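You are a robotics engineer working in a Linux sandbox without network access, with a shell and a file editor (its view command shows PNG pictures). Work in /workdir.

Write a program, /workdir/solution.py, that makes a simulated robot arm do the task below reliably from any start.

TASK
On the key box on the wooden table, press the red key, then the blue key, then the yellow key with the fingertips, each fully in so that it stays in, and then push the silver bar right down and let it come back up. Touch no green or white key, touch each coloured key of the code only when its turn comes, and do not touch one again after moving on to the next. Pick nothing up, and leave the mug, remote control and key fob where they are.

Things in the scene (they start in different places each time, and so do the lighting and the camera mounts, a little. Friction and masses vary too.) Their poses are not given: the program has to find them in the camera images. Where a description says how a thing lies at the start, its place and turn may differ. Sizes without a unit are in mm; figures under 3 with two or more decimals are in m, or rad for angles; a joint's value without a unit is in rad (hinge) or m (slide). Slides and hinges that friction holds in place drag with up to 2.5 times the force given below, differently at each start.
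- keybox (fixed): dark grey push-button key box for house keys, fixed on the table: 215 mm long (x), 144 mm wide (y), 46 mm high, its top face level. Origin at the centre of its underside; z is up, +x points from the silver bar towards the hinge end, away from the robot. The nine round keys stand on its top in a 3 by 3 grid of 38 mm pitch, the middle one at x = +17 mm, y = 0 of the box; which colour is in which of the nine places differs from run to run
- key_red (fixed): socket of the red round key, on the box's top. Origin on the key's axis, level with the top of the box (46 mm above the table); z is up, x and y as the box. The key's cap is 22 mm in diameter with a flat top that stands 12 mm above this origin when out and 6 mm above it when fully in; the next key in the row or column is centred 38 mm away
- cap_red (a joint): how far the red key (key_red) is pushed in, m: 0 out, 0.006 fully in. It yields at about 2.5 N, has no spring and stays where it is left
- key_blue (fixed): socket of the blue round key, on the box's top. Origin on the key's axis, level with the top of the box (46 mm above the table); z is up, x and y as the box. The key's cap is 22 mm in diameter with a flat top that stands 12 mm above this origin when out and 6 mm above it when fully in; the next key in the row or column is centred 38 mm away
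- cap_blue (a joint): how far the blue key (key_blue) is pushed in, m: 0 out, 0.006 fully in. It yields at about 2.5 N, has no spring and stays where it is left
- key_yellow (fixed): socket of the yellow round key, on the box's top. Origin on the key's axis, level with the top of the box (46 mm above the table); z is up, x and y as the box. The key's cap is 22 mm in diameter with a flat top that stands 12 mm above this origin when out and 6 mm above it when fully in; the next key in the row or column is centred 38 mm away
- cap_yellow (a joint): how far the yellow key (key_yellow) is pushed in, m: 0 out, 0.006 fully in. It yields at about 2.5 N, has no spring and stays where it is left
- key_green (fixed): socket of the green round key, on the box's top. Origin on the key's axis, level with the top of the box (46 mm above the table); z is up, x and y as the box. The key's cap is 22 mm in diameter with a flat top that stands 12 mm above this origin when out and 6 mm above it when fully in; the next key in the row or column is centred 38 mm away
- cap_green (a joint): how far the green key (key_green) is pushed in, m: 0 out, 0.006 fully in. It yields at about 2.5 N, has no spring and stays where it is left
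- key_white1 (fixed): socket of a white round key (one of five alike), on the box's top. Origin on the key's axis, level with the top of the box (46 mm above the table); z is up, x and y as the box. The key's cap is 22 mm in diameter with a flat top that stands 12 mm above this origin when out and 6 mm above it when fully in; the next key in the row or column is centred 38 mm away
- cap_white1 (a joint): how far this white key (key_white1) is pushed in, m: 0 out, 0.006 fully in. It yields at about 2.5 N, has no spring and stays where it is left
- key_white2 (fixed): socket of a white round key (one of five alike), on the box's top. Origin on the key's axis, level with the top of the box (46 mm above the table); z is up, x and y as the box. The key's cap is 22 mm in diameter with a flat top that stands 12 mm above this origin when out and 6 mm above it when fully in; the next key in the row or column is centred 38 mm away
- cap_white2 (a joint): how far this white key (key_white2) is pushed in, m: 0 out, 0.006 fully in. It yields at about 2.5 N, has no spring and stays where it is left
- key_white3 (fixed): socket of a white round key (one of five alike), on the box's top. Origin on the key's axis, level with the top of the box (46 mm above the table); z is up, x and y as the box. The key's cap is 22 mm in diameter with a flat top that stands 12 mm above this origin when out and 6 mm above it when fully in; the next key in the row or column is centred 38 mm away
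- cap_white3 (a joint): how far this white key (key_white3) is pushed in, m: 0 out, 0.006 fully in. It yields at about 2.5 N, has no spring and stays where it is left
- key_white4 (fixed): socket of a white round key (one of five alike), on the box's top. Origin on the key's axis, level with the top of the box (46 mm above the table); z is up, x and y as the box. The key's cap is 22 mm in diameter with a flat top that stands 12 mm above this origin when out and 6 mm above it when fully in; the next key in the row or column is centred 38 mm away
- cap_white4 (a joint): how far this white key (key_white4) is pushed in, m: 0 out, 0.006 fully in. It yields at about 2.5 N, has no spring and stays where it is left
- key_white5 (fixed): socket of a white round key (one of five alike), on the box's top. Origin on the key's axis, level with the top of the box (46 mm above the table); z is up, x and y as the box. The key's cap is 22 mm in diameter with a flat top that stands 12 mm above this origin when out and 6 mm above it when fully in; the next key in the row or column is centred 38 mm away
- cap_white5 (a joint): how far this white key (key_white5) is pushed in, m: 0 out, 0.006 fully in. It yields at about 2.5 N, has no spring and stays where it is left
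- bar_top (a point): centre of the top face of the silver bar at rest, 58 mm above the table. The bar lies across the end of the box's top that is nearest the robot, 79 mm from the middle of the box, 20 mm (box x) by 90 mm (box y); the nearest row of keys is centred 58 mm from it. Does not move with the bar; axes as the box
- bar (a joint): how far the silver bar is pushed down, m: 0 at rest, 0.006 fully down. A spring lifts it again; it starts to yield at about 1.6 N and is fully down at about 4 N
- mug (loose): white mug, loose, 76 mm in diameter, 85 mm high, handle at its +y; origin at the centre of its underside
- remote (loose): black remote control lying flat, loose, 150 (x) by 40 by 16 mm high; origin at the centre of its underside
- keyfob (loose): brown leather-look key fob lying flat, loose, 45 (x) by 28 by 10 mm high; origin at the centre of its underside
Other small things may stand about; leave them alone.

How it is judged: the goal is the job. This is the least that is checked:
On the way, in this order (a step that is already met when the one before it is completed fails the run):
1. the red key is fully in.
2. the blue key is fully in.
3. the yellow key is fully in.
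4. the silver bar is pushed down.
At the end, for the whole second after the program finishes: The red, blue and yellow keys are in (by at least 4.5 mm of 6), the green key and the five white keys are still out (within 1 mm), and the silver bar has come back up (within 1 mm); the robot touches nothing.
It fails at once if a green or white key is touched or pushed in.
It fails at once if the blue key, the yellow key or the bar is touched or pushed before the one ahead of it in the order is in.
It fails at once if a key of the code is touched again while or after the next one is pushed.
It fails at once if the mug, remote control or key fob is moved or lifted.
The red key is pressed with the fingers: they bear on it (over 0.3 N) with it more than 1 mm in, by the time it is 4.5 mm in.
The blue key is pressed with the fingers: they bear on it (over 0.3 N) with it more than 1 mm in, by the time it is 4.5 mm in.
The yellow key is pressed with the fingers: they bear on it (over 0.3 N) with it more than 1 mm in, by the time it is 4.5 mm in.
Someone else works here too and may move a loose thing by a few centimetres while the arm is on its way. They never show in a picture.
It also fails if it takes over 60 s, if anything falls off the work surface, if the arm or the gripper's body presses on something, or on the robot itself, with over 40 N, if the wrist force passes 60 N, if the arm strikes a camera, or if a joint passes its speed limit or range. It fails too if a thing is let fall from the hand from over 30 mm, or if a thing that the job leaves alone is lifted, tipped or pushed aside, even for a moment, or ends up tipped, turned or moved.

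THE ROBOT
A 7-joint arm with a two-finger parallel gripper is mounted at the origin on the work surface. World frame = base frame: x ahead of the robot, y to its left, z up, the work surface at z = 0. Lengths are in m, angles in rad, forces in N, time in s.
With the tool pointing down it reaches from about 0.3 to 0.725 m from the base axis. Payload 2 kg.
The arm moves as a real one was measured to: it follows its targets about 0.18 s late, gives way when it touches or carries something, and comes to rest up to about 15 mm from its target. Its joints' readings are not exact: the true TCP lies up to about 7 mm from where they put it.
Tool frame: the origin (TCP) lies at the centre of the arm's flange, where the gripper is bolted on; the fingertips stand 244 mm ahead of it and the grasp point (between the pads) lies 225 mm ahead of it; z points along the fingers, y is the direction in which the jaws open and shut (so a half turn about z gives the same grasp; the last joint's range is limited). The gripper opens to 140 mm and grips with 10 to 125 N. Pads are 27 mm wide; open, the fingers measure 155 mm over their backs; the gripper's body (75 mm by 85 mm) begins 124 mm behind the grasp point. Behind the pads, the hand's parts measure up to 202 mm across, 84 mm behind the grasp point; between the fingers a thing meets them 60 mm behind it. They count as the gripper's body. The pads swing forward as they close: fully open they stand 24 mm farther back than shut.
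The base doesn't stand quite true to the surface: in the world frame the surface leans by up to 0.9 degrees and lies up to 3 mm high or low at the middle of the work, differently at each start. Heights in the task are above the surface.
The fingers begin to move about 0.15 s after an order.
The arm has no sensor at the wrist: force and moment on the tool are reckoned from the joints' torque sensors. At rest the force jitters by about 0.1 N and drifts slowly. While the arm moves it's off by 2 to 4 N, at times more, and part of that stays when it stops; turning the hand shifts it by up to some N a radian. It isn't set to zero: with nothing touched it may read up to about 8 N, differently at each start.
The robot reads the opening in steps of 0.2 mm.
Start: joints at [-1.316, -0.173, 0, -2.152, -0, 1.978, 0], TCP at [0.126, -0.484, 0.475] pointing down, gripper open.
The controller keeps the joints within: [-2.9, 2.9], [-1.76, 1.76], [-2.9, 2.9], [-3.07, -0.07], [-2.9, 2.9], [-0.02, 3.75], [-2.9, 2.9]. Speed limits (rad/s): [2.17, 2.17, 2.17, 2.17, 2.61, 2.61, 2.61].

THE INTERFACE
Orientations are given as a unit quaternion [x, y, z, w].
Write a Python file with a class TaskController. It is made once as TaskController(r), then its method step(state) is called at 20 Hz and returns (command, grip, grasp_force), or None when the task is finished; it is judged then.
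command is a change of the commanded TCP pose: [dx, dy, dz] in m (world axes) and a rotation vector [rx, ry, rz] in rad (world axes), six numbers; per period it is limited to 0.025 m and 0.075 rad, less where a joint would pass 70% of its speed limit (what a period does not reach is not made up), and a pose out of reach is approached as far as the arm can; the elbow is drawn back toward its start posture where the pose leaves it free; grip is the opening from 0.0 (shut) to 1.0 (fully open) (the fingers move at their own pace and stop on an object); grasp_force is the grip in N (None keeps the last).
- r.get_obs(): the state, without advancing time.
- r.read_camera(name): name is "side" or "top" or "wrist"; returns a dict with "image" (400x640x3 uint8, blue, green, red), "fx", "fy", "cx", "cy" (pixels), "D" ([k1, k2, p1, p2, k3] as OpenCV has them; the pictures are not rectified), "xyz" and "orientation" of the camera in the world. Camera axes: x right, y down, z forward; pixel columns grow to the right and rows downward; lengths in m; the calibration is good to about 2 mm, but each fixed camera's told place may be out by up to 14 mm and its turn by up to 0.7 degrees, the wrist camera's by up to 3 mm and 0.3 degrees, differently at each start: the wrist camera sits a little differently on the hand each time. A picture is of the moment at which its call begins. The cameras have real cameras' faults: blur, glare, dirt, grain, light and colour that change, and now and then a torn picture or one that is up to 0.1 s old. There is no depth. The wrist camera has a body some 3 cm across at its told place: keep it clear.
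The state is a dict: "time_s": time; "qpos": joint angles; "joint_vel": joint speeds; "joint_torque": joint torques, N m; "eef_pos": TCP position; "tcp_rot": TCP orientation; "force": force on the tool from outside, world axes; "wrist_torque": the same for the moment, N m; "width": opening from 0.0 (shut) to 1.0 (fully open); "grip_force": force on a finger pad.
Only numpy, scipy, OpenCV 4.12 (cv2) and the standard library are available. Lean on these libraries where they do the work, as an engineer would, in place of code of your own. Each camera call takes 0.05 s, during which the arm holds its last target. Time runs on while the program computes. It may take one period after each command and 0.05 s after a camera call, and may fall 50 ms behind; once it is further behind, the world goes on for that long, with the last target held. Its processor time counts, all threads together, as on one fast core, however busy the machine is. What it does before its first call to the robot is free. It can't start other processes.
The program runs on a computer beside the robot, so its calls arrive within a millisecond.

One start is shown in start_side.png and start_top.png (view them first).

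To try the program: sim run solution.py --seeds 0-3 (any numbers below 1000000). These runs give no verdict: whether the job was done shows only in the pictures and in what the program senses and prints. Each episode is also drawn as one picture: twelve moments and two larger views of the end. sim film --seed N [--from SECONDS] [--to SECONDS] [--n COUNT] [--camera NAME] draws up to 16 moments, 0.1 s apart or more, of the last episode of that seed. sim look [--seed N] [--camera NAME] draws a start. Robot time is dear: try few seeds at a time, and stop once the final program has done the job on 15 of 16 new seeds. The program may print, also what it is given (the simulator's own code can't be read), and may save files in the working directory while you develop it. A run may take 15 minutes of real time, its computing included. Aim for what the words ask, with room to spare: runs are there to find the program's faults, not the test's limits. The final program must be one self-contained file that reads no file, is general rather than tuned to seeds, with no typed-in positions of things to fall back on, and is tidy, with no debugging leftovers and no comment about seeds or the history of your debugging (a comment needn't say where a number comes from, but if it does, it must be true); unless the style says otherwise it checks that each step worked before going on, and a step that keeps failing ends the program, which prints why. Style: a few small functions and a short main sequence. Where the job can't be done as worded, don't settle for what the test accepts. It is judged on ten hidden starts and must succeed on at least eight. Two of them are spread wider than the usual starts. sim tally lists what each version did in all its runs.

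View /workdir/start_side.png

View /workdir/start_top.png

```bash
cd /workdir; ls -la; sim --help; sim run --help; sim look --help; sim film --help; nproc
```

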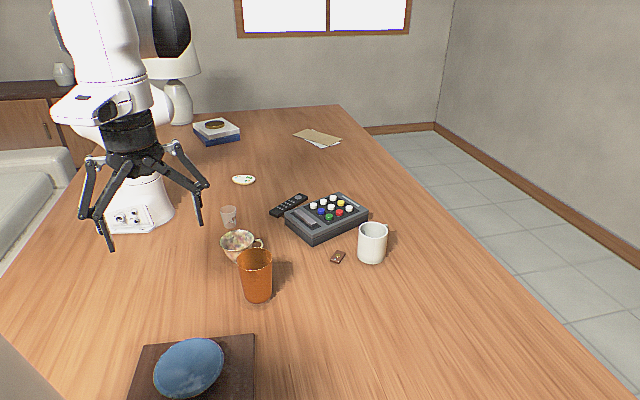

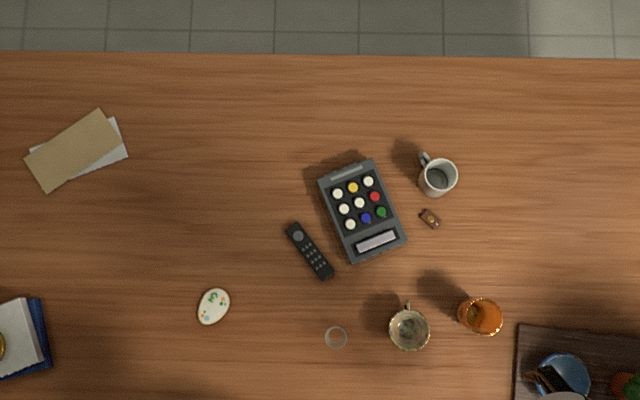

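```text
total 824
drwxr-xr-x  3 agent agent   4096 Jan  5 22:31 .
drwxr-xr-x 23 root  root    4096 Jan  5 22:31 ..
drwxr-xr-x  2 agent agent   4096 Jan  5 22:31 pics
-rw-r--r--  1 agent agent 446944 Jan  1  1970 start_side.png
-rw-r--r--  1 agent agent 378713 Jan  1  1970 start_top.png
usage: sim [-h] {run,look,film,tally} ...

positional arguments:
  {run,look,film,tally}

options:
  -h, --help            show this help message and exit
usage: sim run [-h] [--seeds SEEDS] [--film] program

positional arguments:
  program

options:
  -h, --help     show this help message and exit
  --seeds SEEDS
  --film
usage: sim look [-h] [--seed SEED] [--camera CAMERA]

options:
  -h, --help       show this help message and exit
  --seed SEED
  --camera CAMERA
usage: sim film [-h] [--seed SEED] [--from START] [--to STOP] [--n N]
                [--camera CAMERA]

options:
  -h, --help       show this help message and exit
  --seed SEED
  --from START
  --to STOP
  --n N
  --camera CAMERA
4
```

```bash
cd /workdir; sim look --seed 0 --camera wrist; for s in 1 2 3 4 5 6; do sim look --seed $s --camera top; done; ls pics; python3 -c "import cv2,scipy;print(cv2.__version__)"
```

```text
picture: /workdir/pics/look_1.png
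picture: /workdir/pics/look_2.png
picture: /workdir/pics/look_3.png
picture: /workdir/pics/look_4.png
picture: /workdir/pics/look_5.png
picture: /workdir/pics/look_6.png
picture: /workdir/pics/look_7.png
look_1.png
look_2.png
look_3.png
look_4.png
look_5.png
look_6.png
look_7.png
4.12.0
```

```bash
cd /workdir; python3 -c "
import cv2,numpy as np
I=[cv2.imread(f'pics/look_{i}.png') for i in range(1,8)];print([i.shape for i in I]);I.append(I[0]*0)
cv2.imwrite('m.png',np.vstack([np.hstack(I[i:i+2]) for i in (0,2,4,6)]))"
```

View /workdir/m.png

```text
[(400, 640, 3), (400, 640, 3), (400, 640, 3), (400, 640, 3), (400, 640, 3), (400, 640, 3), (400, 640, 3)]
```

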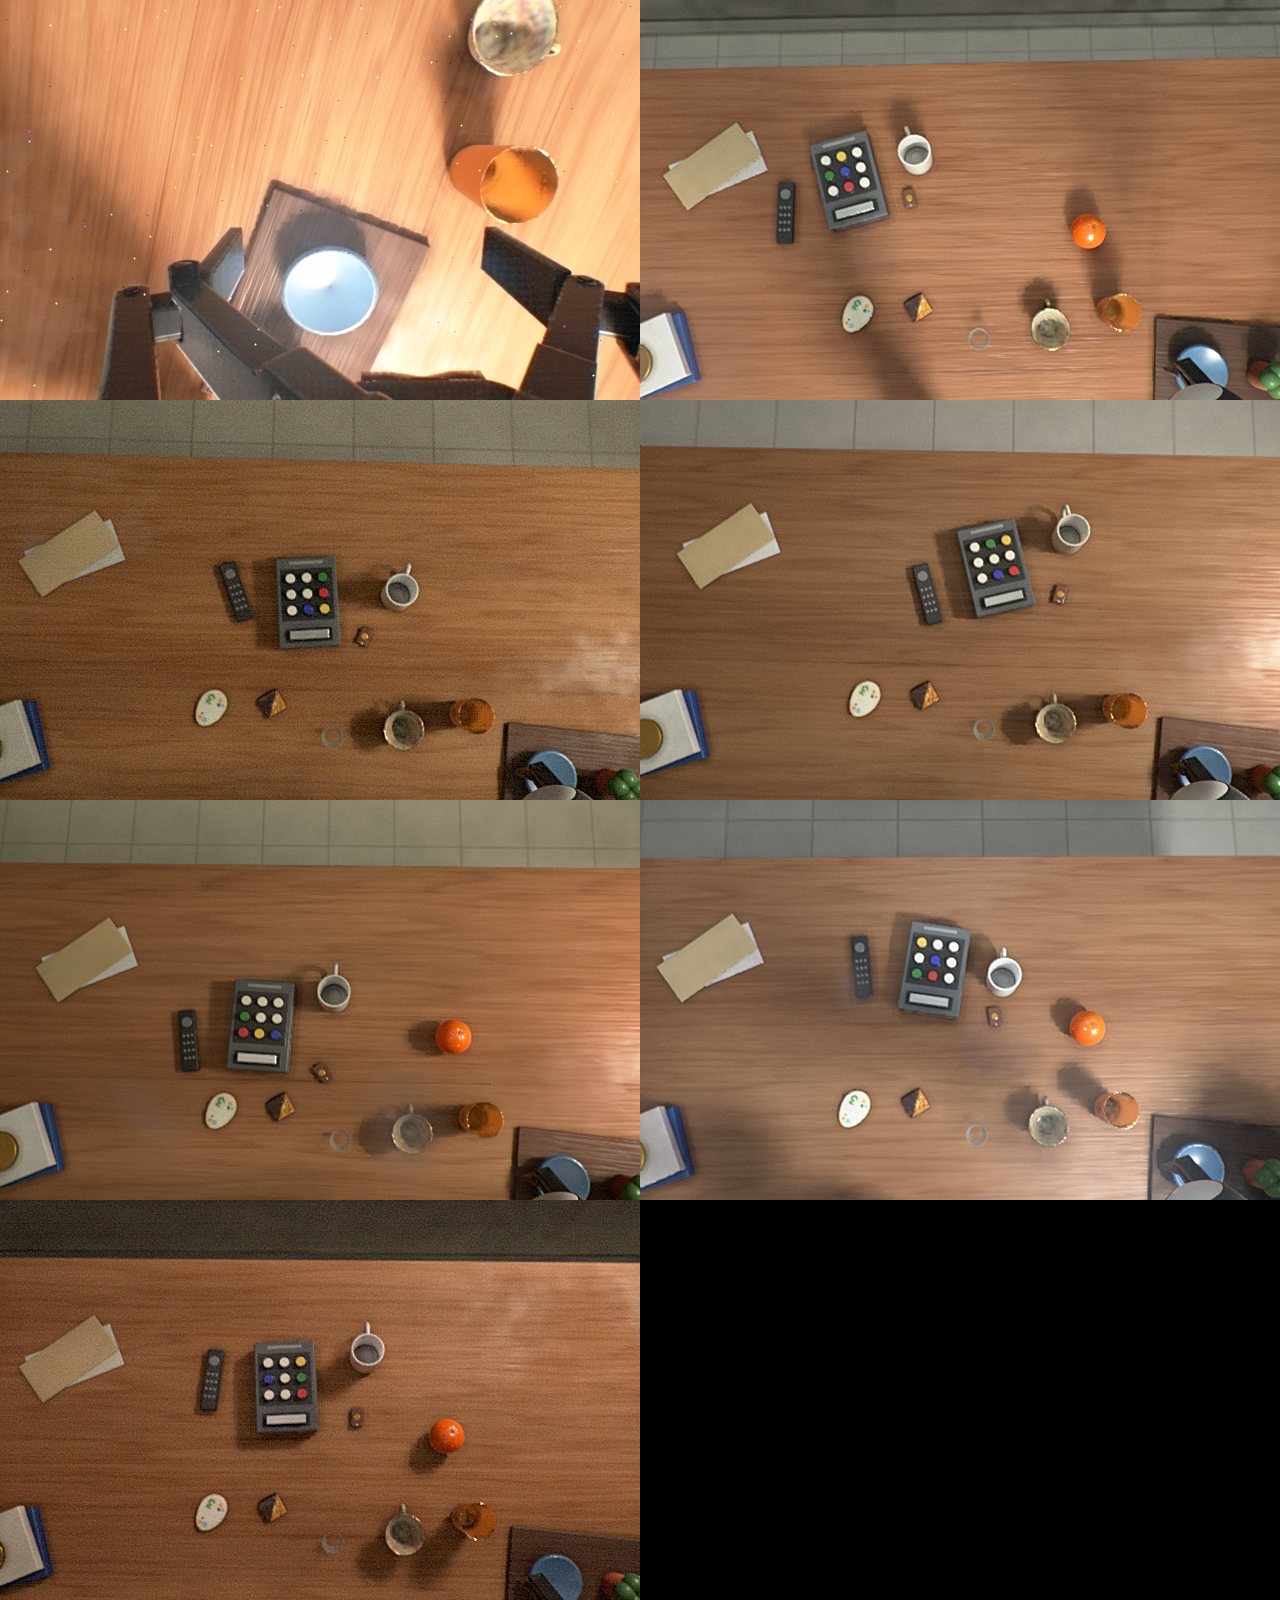

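```bash
cd /workdir; mkdir -p d; cat > e0.py <<'E'
import numpy as np, pickle, time
from scipy.spatial.transform import Rotation as R
class TaskController:
    def __init__(s,r):
        s.r=r
    def step(s,st):
        if st['time_s']<2: return np.zeros(6),0.0,20
        c={n:s.r.read_camera(n) for n in('top','side','wrist')}
        print(st)
        for n in c: print(n,{k:v for k,v in c[n].items() if k!='image'})
        T=R.from_quat(st['tcp_rot']);w=c['wrist']
        print(T.as_matrix(),T.inv().apply(np.array(w['xyz'])-st['eef_pos']),(T.inv()*R.from_quat(w['orientation'])).as_matrix())
        pickle.dump((st,c),open('d/e0_%d.pk'%(abs(c['top']['xyz'][0])*1e6),'wb'))
E
sim run e0.py --seeds 0; ls d
```

```text
seed 0: ran (3.45 s)
  peaks (forces smoothed over 0.04 s; joint_speed as a share of its limit): {'wrist_N': 0.38, 'joint_speed': 0.0}
  printed:
    {'time_s': 2.0, 'qpos': array([-1.31600118e+00, -1.74545809e-01,  2.61648630e-05, -2.15104492e+00,
            3.84852586e-07,  1.97807631e+00,  4.35789674e-08]), 'joint_vel': array([ 2.92387271e-05, -6.93806572e-04,  5.31513408e-04,  7.66589956e-04,
           -1.18437325e-03,  6.95740419e-04,  7.32354938e-04]), 'joint_torque': array([ -1.45072985, -27.27325278,  -1.61581023,  26.46411566,
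             0.32673073,   3.46464946,   0.21550825]), 'eef_pos': array([ 0.12601829, -0.48378336,  0.47595037]), 'tcp_rot': array([ 7.91224098e-01, -6.11525801e-01,  6.22679837e-04,  4.83908229e-04]), 'force': array([ 2.0829197 ,  2.01304721, -4.25503573]), 'wrist_torque': array([ 0.37714143, -0.12593647,  0.10971754]), 'grip_force': 0.0, 'width': 0.0}
    top {'fx': 507.7777777777778, 'fy': 507.7777777777778, 'cx': 325.94444444444446, 'cy': 210.83333333333331, 'D': array([-0.0038,  0.    ,  0.    ,  0.    ,  0.    ]), 'xyz': array([ 0.36782006, -0.10452807,  1.20733875]), 'orientation': array([-0.70051593,  0.71005005, -0.04830817,  0.05265631])}
    side {'fx': 366.73, 'fy': 366.79, 'cx': 320.78, 'cy': 191.74, 'D': array([-3.283e-02,  3.659e-02, -2.300e-04,  3.000e-05, -1.260e-02]), 'xyz': array([ 0.29305463, -1.07007148,  0.60974779]), 'orientation': array([ 0.85379723, -0.10158352,  0.0600112 , -0.50705989])}
    wrist {'fx': 360.7111111111111, 'fy': 361.6666666666667, 'cx': 319.5, 'cy': 199.5, 'D': array([-0.06652,  0.06   ,  0.     ,  0.     ,  0.     ]), 'xyz': array([ 0.08559713, -0.42038839,  0.45500458]), 'orientation': array([0.98615607, 0.1262195 , 0.01369259, 0.10666472])}
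    [[ 2.52071614e-01 -9.67708503e-01  3.93513849e-04]
     [-9.67707298e-01 -2.52071921e-01 -1.52732928e-03]
     [ 1.57720332e-03  4.19013176e-06 -9.99998756e-01]] [-0.07156985  0.02313572  0.02083304] [[ 2.13647551e-04  9.77206320e-01  2.12291691e-01]
     [-9.99999974e-01  2.26522221e-04 -3.63245519e-05]
     [-8.35853670e-05 -2.12291678e-01  9.77206343e-01]]
seed 0 drawn, picture: /workdir/pics/film_1_0.png
1 run
e0_367820.pk
```

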